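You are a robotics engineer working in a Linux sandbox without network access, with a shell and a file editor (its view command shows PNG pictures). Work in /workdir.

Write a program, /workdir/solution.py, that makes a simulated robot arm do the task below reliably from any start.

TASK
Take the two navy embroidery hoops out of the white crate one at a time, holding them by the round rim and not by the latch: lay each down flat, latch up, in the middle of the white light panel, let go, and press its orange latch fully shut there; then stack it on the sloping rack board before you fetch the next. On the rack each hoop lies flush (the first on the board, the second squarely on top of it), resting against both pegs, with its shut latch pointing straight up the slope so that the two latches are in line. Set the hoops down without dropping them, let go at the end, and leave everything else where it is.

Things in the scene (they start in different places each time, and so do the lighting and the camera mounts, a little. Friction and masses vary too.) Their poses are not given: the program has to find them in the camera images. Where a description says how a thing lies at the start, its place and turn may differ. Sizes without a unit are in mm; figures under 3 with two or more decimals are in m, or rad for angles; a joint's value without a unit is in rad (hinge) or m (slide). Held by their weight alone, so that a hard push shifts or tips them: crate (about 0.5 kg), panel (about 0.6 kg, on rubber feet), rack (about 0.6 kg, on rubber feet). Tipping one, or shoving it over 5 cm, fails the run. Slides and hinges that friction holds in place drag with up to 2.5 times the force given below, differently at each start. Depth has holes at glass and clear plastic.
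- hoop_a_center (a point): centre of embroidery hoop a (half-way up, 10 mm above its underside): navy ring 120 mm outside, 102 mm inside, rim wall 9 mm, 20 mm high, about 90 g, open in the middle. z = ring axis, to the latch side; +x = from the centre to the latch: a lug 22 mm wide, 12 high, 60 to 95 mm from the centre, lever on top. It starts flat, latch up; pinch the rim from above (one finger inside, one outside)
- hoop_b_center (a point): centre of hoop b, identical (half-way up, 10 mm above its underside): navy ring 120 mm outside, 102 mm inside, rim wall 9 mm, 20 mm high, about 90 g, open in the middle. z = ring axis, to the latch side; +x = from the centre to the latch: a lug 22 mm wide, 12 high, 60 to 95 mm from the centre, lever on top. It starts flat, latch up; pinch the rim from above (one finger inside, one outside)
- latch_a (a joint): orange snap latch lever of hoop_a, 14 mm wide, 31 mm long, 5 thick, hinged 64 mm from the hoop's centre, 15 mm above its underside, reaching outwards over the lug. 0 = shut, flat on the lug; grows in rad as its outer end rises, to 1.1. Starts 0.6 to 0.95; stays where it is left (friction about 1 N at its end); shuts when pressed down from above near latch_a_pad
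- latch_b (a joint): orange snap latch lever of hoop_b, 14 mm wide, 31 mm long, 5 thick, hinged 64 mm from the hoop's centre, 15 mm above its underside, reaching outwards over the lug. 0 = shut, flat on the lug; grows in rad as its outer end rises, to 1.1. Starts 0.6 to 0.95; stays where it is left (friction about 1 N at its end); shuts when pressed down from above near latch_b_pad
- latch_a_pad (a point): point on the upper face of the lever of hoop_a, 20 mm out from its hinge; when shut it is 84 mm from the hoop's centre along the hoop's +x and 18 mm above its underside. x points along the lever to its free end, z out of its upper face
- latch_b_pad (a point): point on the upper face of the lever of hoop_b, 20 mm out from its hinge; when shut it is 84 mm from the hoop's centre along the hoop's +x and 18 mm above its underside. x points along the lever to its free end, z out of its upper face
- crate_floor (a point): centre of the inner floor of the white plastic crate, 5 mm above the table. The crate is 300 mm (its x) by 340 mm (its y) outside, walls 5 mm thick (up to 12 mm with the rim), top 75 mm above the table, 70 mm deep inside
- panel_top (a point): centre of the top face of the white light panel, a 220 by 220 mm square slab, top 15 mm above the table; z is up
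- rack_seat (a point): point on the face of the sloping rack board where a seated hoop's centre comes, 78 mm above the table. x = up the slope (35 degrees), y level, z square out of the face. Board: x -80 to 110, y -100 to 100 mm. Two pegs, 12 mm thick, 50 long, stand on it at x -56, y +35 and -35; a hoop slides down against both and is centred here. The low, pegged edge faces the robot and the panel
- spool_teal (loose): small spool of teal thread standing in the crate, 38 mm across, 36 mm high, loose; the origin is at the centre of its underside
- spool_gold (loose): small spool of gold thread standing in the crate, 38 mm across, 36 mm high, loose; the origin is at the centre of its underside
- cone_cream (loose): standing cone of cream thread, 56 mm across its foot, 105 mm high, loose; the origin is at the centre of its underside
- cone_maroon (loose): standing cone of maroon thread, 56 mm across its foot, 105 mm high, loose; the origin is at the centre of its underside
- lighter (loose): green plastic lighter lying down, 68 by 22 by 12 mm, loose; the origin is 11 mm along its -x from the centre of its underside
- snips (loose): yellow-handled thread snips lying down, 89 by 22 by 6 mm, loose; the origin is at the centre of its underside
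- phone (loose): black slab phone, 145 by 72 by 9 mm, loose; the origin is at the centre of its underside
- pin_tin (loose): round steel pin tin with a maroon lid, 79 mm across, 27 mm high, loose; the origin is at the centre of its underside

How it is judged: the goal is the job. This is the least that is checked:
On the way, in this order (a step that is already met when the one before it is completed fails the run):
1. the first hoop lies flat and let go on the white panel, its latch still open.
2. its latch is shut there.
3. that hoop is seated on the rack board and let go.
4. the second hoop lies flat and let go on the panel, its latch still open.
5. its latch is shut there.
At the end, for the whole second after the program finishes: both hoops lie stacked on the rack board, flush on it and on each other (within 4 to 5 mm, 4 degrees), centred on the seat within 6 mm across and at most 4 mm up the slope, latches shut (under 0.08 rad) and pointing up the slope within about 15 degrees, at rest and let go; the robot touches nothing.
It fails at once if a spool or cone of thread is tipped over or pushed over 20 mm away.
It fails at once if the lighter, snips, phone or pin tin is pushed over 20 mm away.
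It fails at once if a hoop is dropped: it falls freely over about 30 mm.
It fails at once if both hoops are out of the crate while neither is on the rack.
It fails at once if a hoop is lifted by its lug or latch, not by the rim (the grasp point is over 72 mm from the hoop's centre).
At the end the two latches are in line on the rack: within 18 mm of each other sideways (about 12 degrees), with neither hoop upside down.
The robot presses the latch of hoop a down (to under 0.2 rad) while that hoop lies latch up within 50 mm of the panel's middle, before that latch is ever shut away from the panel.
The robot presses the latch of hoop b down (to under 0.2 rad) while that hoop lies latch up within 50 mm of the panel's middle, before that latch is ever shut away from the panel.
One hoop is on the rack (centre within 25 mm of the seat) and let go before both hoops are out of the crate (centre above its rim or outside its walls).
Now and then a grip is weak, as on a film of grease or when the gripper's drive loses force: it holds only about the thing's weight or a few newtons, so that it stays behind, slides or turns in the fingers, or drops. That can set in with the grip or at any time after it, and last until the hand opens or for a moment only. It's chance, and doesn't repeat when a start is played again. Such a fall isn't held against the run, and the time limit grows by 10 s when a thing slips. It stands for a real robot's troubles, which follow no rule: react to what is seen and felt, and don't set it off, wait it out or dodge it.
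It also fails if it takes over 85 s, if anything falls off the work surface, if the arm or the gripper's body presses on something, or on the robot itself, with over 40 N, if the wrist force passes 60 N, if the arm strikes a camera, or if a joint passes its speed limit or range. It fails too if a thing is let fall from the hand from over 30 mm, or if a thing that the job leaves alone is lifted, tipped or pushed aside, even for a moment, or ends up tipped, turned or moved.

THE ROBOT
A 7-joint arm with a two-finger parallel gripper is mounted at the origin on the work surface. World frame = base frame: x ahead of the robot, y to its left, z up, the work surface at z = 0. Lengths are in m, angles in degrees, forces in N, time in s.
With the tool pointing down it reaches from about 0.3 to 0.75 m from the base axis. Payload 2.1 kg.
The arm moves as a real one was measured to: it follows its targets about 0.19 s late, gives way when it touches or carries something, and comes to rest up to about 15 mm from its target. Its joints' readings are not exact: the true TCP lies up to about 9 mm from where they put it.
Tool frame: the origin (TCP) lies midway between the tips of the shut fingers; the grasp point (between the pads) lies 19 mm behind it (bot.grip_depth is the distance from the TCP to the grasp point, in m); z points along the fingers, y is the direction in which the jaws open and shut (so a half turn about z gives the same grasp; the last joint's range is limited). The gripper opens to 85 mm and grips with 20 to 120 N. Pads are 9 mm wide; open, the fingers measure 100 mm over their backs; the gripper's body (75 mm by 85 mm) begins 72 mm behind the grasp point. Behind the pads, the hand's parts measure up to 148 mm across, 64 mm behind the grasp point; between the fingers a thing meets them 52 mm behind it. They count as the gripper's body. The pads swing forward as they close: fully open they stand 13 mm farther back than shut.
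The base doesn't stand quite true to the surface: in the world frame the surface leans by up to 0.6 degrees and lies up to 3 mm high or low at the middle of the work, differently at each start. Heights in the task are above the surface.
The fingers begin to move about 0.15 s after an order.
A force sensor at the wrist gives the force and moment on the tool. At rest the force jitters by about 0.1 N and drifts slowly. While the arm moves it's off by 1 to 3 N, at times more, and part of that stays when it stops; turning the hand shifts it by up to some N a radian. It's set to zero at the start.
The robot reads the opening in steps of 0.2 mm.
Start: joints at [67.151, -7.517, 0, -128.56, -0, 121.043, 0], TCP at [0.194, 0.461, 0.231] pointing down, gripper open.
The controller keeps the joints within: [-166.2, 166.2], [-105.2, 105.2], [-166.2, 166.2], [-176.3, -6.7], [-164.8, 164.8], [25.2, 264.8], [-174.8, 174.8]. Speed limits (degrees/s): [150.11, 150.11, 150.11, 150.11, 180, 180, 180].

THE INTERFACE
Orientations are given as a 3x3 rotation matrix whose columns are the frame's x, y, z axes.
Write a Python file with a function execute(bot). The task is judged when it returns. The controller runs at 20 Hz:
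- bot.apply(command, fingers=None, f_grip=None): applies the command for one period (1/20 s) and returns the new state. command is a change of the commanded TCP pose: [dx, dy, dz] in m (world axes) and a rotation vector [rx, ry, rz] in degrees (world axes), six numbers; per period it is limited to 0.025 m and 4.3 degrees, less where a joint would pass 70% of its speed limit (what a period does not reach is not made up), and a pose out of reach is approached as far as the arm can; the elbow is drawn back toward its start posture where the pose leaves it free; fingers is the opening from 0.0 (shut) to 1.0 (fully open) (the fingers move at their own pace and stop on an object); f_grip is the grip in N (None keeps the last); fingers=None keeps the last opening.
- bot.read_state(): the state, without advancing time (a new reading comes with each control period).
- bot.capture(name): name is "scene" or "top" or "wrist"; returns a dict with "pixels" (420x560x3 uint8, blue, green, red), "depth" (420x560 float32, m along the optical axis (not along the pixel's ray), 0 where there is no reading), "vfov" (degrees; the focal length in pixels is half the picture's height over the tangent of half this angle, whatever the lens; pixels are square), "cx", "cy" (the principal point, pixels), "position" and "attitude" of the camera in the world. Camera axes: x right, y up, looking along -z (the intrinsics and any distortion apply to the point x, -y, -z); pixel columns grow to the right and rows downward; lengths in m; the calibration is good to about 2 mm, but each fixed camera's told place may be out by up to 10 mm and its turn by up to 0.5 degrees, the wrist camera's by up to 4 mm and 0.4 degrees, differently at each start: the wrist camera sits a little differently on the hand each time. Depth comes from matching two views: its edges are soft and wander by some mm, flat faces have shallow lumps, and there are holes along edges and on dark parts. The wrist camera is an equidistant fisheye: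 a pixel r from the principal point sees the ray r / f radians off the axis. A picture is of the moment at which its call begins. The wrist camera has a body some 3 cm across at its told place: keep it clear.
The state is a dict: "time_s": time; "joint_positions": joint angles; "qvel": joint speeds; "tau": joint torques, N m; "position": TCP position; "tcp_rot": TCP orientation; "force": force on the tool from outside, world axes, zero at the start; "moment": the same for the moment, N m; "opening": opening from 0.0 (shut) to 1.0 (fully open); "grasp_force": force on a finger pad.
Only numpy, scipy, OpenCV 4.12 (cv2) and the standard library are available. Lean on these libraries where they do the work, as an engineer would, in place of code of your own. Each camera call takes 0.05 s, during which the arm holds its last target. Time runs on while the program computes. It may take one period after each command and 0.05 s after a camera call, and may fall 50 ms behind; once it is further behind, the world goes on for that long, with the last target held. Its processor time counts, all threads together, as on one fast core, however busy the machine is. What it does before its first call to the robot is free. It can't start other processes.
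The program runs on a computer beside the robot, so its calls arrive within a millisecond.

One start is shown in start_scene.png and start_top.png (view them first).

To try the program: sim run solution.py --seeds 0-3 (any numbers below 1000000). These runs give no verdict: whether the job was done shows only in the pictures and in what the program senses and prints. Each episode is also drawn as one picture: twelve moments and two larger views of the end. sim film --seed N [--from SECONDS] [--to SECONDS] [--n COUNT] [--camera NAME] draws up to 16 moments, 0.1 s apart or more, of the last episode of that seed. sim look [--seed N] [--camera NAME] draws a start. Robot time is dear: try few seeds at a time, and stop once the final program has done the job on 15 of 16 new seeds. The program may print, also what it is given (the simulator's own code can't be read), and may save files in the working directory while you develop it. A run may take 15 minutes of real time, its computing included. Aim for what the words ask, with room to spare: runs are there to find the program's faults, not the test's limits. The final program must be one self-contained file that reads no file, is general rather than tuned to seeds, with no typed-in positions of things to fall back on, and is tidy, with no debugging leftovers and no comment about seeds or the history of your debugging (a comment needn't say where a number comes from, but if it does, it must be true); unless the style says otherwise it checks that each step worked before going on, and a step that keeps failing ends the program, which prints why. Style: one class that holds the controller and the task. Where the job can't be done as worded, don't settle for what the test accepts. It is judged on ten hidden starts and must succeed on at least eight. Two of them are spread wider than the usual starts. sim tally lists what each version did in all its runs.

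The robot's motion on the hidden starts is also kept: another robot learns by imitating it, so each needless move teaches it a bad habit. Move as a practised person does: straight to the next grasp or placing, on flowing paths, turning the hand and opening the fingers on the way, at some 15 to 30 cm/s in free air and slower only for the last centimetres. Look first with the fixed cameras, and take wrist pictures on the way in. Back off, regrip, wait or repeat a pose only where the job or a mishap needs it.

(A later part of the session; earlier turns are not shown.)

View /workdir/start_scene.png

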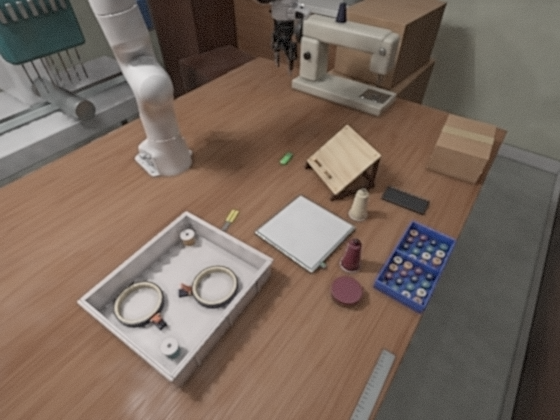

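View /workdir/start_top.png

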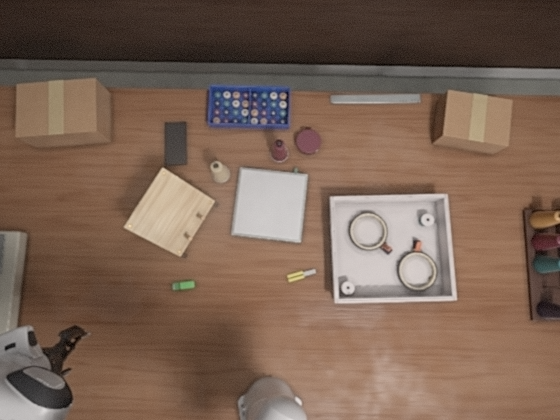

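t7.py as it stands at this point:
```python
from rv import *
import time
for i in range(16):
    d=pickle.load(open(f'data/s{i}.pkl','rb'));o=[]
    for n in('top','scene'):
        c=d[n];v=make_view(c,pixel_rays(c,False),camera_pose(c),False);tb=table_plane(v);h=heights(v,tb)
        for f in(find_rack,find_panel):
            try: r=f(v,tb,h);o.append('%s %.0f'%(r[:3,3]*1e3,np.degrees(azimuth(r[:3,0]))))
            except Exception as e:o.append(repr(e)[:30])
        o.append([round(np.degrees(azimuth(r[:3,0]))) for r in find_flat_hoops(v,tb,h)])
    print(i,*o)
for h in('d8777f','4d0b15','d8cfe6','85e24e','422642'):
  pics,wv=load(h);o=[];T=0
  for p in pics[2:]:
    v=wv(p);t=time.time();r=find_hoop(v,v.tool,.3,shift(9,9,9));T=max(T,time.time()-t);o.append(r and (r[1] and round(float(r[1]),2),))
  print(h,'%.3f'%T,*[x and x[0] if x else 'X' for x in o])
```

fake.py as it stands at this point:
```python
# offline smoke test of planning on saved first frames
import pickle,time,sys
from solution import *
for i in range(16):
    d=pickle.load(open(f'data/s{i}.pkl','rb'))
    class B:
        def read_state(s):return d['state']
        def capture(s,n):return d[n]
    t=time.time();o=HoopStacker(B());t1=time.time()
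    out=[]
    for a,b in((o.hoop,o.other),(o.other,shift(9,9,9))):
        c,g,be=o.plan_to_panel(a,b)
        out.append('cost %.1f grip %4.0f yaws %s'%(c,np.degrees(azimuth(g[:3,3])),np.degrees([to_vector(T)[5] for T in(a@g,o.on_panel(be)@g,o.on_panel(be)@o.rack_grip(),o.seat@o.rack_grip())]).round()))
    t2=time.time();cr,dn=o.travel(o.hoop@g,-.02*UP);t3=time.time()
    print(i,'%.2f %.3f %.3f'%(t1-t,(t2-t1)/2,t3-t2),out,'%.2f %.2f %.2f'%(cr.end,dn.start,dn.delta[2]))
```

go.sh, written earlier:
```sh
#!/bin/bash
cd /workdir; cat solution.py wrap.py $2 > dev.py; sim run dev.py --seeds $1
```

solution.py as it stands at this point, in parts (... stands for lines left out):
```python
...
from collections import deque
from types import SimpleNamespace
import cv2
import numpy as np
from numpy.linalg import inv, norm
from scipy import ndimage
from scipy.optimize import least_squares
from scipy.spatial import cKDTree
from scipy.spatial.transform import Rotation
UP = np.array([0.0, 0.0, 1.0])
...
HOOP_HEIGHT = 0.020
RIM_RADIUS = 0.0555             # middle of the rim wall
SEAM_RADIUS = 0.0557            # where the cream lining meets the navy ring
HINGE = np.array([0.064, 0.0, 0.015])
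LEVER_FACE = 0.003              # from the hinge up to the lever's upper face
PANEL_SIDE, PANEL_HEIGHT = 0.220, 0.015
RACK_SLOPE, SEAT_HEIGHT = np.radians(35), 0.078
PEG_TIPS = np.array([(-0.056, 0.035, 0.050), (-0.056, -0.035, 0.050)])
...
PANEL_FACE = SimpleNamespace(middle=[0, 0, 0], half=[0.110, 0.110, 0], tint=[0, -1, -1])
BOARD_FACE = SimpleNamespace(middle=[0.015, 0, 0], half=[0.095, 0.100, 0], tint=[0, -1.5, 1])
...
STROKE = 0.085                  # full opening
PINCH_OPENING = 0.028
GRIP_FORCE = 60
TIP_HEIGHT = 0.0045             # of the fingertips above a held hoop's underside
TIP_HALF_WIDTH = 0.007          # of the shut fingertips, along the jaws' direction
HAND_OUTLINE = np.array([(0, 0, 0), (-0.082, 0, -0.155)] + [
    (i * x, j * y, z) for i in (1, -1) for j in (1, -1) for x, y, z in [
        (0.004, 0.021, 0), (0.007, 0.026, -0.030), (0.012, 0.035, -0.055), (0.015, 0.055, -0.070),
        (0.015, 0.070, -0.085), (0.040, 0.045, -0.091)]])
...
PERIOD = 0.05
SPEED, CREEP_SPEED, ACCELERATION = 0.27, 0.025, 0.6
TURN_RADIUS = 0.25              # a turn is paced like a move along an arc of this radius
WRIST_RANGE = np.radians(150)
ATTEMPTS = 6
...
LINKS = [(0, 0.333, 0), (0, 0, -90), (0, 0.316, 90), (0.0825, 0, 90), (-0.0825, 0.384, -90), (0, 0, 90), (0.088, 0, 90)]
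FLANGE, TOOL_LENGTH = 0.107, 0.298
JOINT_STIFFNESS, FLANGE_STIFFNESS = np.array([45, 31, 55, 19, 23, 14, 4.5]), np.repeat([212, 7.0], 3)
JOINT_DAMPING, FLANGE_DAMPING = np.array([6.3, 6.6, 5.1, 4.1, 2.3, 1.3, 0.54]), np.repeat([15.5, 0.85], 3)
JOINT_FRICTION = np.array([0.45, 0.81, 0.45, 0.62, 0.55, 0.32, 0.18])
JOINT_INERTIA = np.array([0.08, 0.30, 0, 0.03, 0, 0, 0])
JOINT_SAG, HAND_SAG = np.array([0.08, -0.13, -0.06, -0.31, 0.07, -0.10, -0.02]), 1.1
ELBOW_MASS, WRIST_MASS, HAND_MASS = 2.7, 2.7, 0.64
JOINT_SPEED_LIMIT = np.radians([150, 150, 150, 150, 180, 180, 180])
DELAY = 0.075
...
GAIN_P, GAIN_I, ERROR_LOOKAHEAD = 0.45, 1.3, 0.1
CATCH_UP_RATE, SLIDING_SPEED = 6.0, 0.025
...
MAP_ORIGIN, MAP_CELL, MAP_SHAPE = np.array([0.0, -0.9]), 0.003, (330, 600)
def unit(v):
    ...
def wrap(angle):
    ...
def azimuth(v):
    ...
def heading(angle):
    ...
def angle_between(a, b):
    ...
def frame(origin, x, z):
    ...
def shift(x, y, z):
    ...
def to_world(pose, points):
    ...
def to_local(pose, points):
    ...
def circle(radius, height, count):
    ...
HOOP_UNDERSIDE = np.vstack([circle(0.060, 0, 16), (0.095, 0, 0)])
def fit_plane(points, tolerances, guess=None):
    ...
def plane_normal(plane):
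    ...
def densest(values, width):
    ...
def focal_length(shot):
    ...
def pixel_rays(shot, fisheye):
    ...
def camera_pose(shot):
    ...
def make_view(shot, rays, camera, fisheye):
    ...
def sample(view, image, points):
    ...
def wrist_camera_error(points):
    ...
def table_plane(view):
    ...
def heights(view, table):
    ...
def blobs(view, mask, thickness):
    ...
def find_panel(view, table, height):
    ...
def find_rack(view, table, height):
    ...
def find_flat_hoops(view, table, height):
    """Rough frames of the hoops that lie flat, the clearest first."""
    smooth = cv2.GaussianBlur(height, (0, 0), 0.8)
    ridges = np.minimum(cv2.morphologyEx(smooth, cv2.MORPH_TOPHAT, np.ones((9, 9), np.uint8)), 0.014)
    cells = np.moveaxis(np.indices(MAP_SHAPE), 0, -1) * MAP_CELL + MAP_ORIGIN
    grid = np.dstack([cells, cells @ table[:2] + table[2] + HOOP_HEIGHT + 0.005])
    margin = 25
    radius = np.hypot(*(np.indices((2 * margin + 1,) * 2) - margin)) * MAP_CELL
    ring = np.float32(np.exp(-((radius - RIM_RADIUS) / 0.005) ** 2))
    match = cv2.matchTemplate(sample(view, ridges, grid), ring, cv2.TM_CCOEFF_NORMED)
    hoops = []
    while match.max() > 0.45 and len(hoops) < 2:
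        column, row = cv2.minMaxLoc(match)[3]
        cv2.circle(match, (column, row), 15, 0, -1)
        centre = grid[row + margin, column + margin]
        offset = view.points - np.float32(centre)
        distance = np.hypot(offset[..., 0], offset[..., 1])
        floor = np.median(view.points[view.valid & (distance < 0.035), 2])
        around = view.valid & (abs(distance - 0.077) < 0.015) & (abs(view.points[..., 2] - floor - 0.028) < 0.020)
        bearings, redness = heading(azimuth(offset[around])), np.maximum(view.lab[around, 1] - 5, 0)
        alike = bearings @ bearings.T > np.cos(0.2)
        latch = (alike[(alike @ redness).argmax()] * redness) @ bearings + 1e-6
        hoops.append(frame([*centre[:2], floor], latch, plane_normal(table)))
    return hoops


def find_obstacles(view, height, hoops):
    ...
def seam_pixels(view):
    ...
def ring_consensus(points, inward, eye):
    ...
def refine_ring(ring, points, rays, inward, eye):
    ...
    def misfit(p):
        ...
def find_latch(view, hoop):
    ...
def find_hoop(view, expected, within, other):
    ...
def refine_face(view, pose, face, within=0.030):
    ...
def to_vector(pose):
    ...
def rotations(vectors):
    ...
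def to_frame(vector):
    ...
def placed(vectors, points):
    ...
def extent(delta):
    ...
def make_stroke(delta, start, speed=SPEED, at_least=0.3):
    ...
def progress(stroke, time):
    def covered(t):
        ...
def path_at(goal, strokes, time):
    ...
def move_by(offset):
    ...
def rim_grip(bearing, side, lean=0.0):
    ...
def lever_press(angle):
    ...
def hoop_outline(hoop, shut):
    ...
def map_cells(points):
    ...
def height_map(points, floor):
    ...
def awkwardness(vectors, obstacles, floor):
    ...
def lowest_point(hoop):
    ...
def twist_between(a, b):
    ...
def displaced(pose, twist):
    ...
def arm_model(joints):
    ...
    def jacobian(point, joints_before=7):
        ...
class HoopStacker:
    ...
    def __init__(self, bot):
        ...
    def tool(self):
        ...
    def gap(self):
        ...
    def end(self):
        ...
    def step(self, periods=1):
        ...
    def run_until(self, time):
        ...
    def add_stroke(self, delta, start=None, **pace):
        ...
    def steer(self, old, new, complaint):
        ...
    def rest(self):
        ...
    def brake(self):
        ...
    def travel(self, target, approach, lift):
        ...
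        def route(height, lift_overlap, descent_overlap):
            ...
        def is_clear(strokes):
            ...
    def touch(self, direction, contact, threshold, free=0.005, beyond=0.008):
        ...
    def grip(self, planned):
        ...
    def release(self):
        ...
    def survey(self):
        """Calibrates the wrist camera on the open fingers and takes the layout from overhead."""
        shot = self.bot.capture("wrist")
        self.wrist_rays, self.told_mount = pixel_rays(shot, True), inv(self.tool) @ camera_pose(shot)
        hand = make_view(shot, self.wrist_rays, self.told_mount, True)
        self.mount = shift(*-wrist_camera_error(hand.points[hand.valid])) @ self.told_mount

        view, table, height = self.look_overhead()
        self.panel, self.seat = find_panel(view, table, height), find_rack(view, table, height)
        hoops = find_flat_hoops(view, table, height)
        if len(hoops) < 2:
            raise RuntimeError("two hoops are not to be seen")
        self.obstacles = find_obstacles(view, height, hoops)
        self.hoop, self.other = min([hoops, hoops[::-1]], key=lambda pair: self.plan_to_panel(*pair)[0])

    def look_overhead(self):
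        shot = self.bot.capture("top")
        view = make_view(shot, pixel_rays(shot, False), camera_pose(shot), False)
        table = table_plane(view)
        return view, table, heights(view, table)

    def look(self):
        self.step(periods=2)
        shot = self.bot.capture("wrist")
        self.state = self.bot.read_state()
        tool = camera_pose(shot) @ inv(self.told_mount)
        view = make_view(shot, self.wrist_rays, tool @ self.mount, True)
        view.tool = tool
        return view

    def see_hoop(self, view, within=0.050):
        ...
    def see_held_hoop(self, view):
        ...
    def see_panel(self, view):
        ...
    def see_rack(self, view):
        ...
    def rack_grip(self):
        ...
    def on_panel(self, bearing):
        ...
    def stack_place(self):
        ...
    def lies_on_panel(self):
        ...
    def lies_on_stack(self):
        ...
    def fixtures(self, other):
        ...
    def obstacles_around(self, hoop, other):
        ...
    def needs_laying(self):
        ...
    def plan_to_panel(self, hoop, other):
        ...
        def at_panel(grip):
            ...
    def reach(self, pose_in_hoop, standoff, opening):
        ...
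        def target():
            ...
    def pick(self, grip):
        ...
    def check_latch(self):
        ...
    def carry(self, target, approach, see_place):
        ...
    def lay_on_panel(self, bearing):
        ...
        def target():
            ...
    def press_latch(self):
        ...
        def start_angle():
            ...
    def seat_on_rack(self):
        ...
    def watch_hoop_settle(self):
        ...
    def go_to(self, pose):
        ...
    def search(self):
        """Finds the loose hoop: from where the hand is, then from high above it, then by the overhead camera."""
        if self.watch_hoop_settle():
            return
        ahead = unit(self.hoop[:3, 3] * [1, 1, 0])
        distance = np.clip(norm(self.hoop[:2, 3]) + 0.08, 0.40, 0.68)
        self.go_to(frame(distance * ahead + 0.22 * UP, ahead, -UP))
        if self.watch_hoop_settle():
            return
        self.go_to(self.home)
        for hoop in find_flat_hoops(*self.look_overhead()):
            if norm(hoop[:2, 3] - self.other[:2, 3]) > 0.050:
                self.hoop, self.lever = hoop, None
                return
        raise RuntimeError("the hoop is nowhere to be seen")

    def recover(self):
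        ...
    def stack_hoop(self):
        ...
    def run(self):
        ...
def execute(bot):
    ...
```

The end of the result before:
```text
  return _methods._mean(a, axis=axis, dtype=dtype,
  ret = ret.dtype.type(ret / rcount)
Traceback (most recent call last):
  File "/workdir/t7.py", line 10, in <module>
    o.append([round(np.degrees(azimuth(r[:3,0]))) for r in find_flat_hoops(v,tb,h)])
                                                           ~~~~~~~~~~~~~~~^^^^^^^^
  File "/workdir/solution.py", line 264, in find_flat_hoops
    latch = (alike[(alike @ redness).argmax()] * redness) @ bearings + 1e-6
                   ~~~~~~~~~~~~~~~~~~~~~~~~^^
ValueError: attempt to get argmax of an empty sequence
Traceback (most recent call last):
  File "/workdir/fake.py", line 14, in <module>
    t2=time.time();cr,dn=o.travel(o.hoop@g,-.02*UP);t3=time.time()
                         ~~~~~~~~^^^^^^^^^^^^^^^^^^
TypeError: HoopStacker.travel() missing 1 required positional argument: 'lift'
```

```bash
cd /workdir; python3 - <<'E'
s=open('solution.py').read()
s=s.replace('''    match = cv2.matchTemplate(sample(view, ridges, grid), ring, cv2.TM_CCOEFF_NORMED)
''','''    ridges = sample(view, ridges, grid)
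    tall = cv2.matchTemplate(ridges, ring / ring.sum(), cv2.TM_CCORR) > 0.004
    match = cv2.matchTemplate(ridges, ring, cv2.TM_CCOEFF_NORMED) * tall
''')
s=s.replace('''        floor = np.median(view.points[view.valid & (distance < 0.035), 2])
        around = view.valid & (abs(distance - 0.077) < 0.015) & (abs(view.points[..., 2] - floor - 0.028) < 0.020)
''','''        inside = view.valid & (distance < 0.035)
        floor = np.median(view.points[inside, 2]) if inside.any() else np.inf
        around = view.valid & (abs(distance - 0.077) < 0.015) & (abs(view.points[..., 2] - floor - 0.028) < 0.020)
        if not around.any():
            continue
''')
open('solution.py','w').write(s)
E
sed -i 's/-.02\*UP)/-.02*UP,.001*UP)/' fake.py; OMP_NUM_THREADS=1 python3 t7.py; OMP_NUM_THREADS=1 python3 fake.py | head -3
```

```text
0 [425.1 421.1  90.5] 66 [594.4 113.7  25.1] 2 [162, 126] [419.4 420.   99.7] 67 [585.5 111.3  31.6] 3 [161, 126]
1 [537.8 462.6  77.7] 50 [574.5 138.5  12.3] 7 [161, 134] [550.9 446.   76.6] 50 RuntimeError('the light panel  [163, 135]
2 [553.7 367.4  87.8] 59 [430.1  69.9  21.3] 4 [-1, -39] [545.9 371.6  85.2] 57 [420.7  76.3  17.4] 4 [-2, -41]
3 [518.4 392.   77. ] 65 [523.2 120.8  11.9] 85 [-107, -97] [516.5 386.5  82.2] 63 [523.7 113.1  17.5] 86 [-111, -96]
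4 [544.  422.1  84.1] 61 [491.1 153.9  21.3] 88 [147, -156] [544.3 428.4  73.2] 60 [495.  161.1   9.1] 87 [148, -154]
5 [520.2 342.5  72.5] 65 [515.   77.2  10.1] 86 [164, 140] [519.1 340.1  86.3] 67 [514.8  67.7  23.2] 86 [164, 142]
6 [458.3 385.3  82.5] 51 [540.3  38.   19.6] 87 [163, 79] [471.4 387.7  68.3] 51 [552.1  41.7   7.5] 89 [165, 81]
7 [583.6 386.3  73.7] 55 [448.3  95.4  12.5] 6 [47, 20] [570.1 383.7  85.2] 56 [436.4  98.4  21.6] 7 [22, 50]
8 [466.5 328.   82.1] 63 [594.3  66.6  19.9] 89 [18, 43] [472.8 331.5  85.2] 64 [604.3  72.4  20.8] 90 [45, 21]
9 [538.7 251.7  82.1] 64 [517.4 -44.4  16.9] 85 [111, 80] [543.1 257.2  83.8] 64 [517.5 -40.1  17.7] 85 [79, 112]
10 [455.4 399.   74.6] 61 [594.7 -58.5  13.9] 90 [-138, -35] [461.7 394.3  70.8] 61 [599.6 -61.4  10.4] 0 [-33, -139]
11 [456.4 472.   74. ] 62 [596.6 165.   12.4] 5 [20, 140] [461.2 463.   69.3] 60 [601.2 157.3  10.4] 7 [20, 141]
12 [572.4 336.4  83.4] 58 [478.4   0.3  18.2] 6 [34, 139] [580.1 344.3  85.1] 57 [485.8  10.8  19.6] 7 [139, 33]
13 [436.9 431.6  85.9] 58 [536.3 154.1  21.7] 90 [-18, 54] [429.3 429.6  75.7] 56 [527.4 153.4  12.5] 2 [57, -18]
14 [555.3 414.3  83.1] 63 [555.5 112.4  21.7] 0 [-78, 51] [559.3 412.3  82.3] 63 [552.6 116.4  17.8] 88 [-78, 52]
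15 [480.7 287.8  83.7] 57 [460.2 -20.5  17.7] 5 [-178, 133] [488.3 284.9  78. ] 56 [462.9 -27.   10.8] 7 [-179, 136]
d8777f 0.033 0.86 0.88 0.88 0.87 0.87 0.84 -0.01 0.0 0.02 0.01 0.01 0.82 0.84 0.83 0.83 0.81 0.82 -0.0 0.01 0.02 0.02 0.02
4d0b15 0.032 0.93 0.94 0.95 0.95 0.95 0.93 0.93 0.92 -0.02 -0.01 -0.0 0.0 0.01 0.66 0.68 0.67 0.68 0.66 0.65 -0.02 0.0 0.01 0.0 0.01
d8cfe6 0.033 None 0.66 0.64 0.64 0.65 0.67 -0.01 -0.0 0.0 0.0 0.01 None None None None 0.63 0.64 -0.01 -0.01 0.01 0.01 0.0
85e24e 0.034 0.86 0.6 0.63 0.62 0.62 0.59 -0.02 -0.0 0.01 0.02 -0.01 0.83 0.84 0.84 0.84 0.83 0.82 -0.02 0.01 0.01 0.01 0.01
422642 0.032 0.66 0.66 0.66 0.66 0.68 0.67 0.67 0.67 0.65 -0.02 0.01 0.0 0.01 0.0 0.73 0.74 0.75 0.74 0.75 0.7 -0.01 -0.01 0.0 -0.0 0.01
0 0.19 0.015 0.005 ['cost 0.7 grip  180 yaws [ 72.  15.  15. -24.]', 'cost 2.0 grip  150 yaws [  6. -30.   0. -24.]'] 3.90 3.65 -0.03
1 0.10 0.015 0.004 ['cost 1.6 grip -150 yaws [ 74.  30.   0. -37.]', 'cost 1.6 grip  165 yaws [ 56. -15.   0. -37.]'] 3.86 3.51 -0.04
2 0.10 0.015 0.007 ['cost 2.2 grip -165 yaws [-114.  -60.  -75.  -31.]', 'cost 2.9 grip   60 yaws [-31.  -0. -60. -31.]'] 3.51 3.05 -0.07
```

```bash
cd /workdir; python3 - <<'E'
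s=open('solution.py').read()
i=s.index("        view, table, height = self.look_overhead()");j=s.index("    def look(self)")
s=s[:i]+'''        try:
            self.take_layout(*self.look_from("top"))
        except RuntimeError:
            self.take_layout(*self.look_from("scene"))

    def take_layout(self, view, table, height):
        self.panel, self.seat = find_panel(view, table, height), find_rack(view, table, height)
        hoops = find_flat_hoops(view, table, height)
        if len(hoops) < 2:
            raise RuntimeError("two hoops are not to be seen")
        self.obstacles = find_obstacles(view, height, hoops)
        self.hoop, self.other = min([hoops, hoops[::-1]], key=lambda pair: self.plan_to_panel(*pair)[0])

    def look_from(self, camera):
        """A fixed camera's view, the table's plane in it and each pixel's height."""
        shot = self.bot.capture(camera)
        view = make_view(shot, pixel_rays(shot, False), camera_pose(shot), False)
        table = table_plane(view)
        return view, table, heights(view, table)

'''+s[j:]
s=s.replace("self.look_overhead()",'self.look_from("top")')
open('solution.py','w').write(s)
E
./go.sh 5-12 | grep -v -E 'drawn|printed'
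```

```text
seed 5: ran (30.98 s, 0.28 s of it while the program computed)
  peaks (forces smoothed over 0.04 s; joint_speed as a share of its limit): {'wrist_N': 12.69, 'joint_speed': 0.63}
    15.5 SEATED [-0.4 -0.2  0. ] az 0.1 tilt 0.1 lever 0.0
    29.2 SEATED [-0.5 -0.3  0. ] az 0.1 tilt 0.1 lever 0.0
    Both hoops are stacked on the rack.
    id 0ad4a8
seed 6: ran (28.68 s, 0.23 s of it while the program computed)
  peaks (forces smoothed over 0.04 s; joint_speed as a share of its limit): {'wrist_N': 9.94, 'joint_speed': 0.63}
    13.6 SEATED [-0.5 -0.2 -0. ] az 0.6 tilt 0.1 lever -0.01
    26.9 SEATED [-0.6 -0.3 -0. ] az 1.3 tilt 0.1 lever 0.0
    Both hoops are stacked on the rack.
    id b2a472
seed 7: ran (29.87 s, 0.17 s of it while the program computed)
  peaks (forces smoothed over 0.04 s; joint_speed as a share of its limit): {'wrist_N': 11.67, 'joint_speed': 0.47}
    14.6 SEATED [-0.6  0.2  0. ] az -0.9 tilt 0.2 lever 0.0
    28.1 SEATED [-0.3 -0.1  0. ] az -0.0 tilt 0.2 lever -0.01
    Both hoops are stacked on the rack.
    id b37b61
seed 8: ran (30.51 s, 0.16 s of it while the program computed)
  peaks (forces smoothed over 0.04 s; joint_speed as a share of its limit): {'wrist_N': 12.14, 'joint_speed': 0.61}
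    14.5 SEATED [-0.3 -0.1  0.1] az 0.2 tilt 0.0 lever -0.0
    28.7 SEATED [-0.6 -0.2  0.2] az 0.1 tilt 0.2 lever -0.0
    Both hoops are stacked on the rack.
    id 642be9
seed 9: ran (30.15 s, 0.15 s of it while the program computed)
  peaks (forces smoothed over 0.04 s; joint_speed as a share of its limit): {'wrist_N': 10.99, 'joint_speed': 0.51}
    14.1 SEATED [-0.5 -0.1 -0.2] az -0.3 tilt 0.2 lever 0.01
    28.4 SEATED [-0.2 -0.1 -0.3] az -0.6 tilt 0.2 lever 0.0
    Both hoops are stacked on the rack.
    id ab105a
seed 10: ran (30.18 s, 0.18 s of it while the program computed)
  peaks (forces smoothed over 0.04 s; joint_speed as a share of its limit): {'wrist_N': 11.86, 'joint_speed': 0.5}
    14.1 SEATED [-0.   0.1 -0.3] az -0.1 tilt 0.3 lever 0.01
    28.4 SEATED [-0.1 -0.1 -0.3] az 0.6 tilt 0.2 lever 0.01
    Both hoops are stacked on the rack.
    id 1246ff
seed 11: ran (32.93 s, 0.08 s of it while the program computed)
  peaks (forces smoothed over 0.04 s; joint_speed as a share of its limit): {'wrist_N': 9.76, 'joint_speed': 0.53}
    16.2 SEATED [-0.7 -0.5  0.5] az -0.4 tilt 0.6 lever -0.01
    31.1 SEATED [-0.8 -0.3  0.4] az -1.0 tilt 0.5 lever -0.0
    Both hoops are stacked on the rack.
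    id 341046
seed 12: ran (32.73 s, 0.08 s of it while the program computed)
  peaks (forces smoothed over 0.04 s; joint_speed as a share of its limit): {'wrist_N': 11.71, 'joint_speed': 0.66}
    4.7 s, hoop 1: the hoop slipped out of the fingers
    16.6 SEATED [ 0.3  0.4 -0.6] az 0.3 tilt 0.6 lever 0.01
    30.9 SEATED [-0.1  0.2 -0.6] az 0.4 tilt 0.5 lever 0.01
    Both hoops are stacked on the rack.
    id 3786d3
8 run
```

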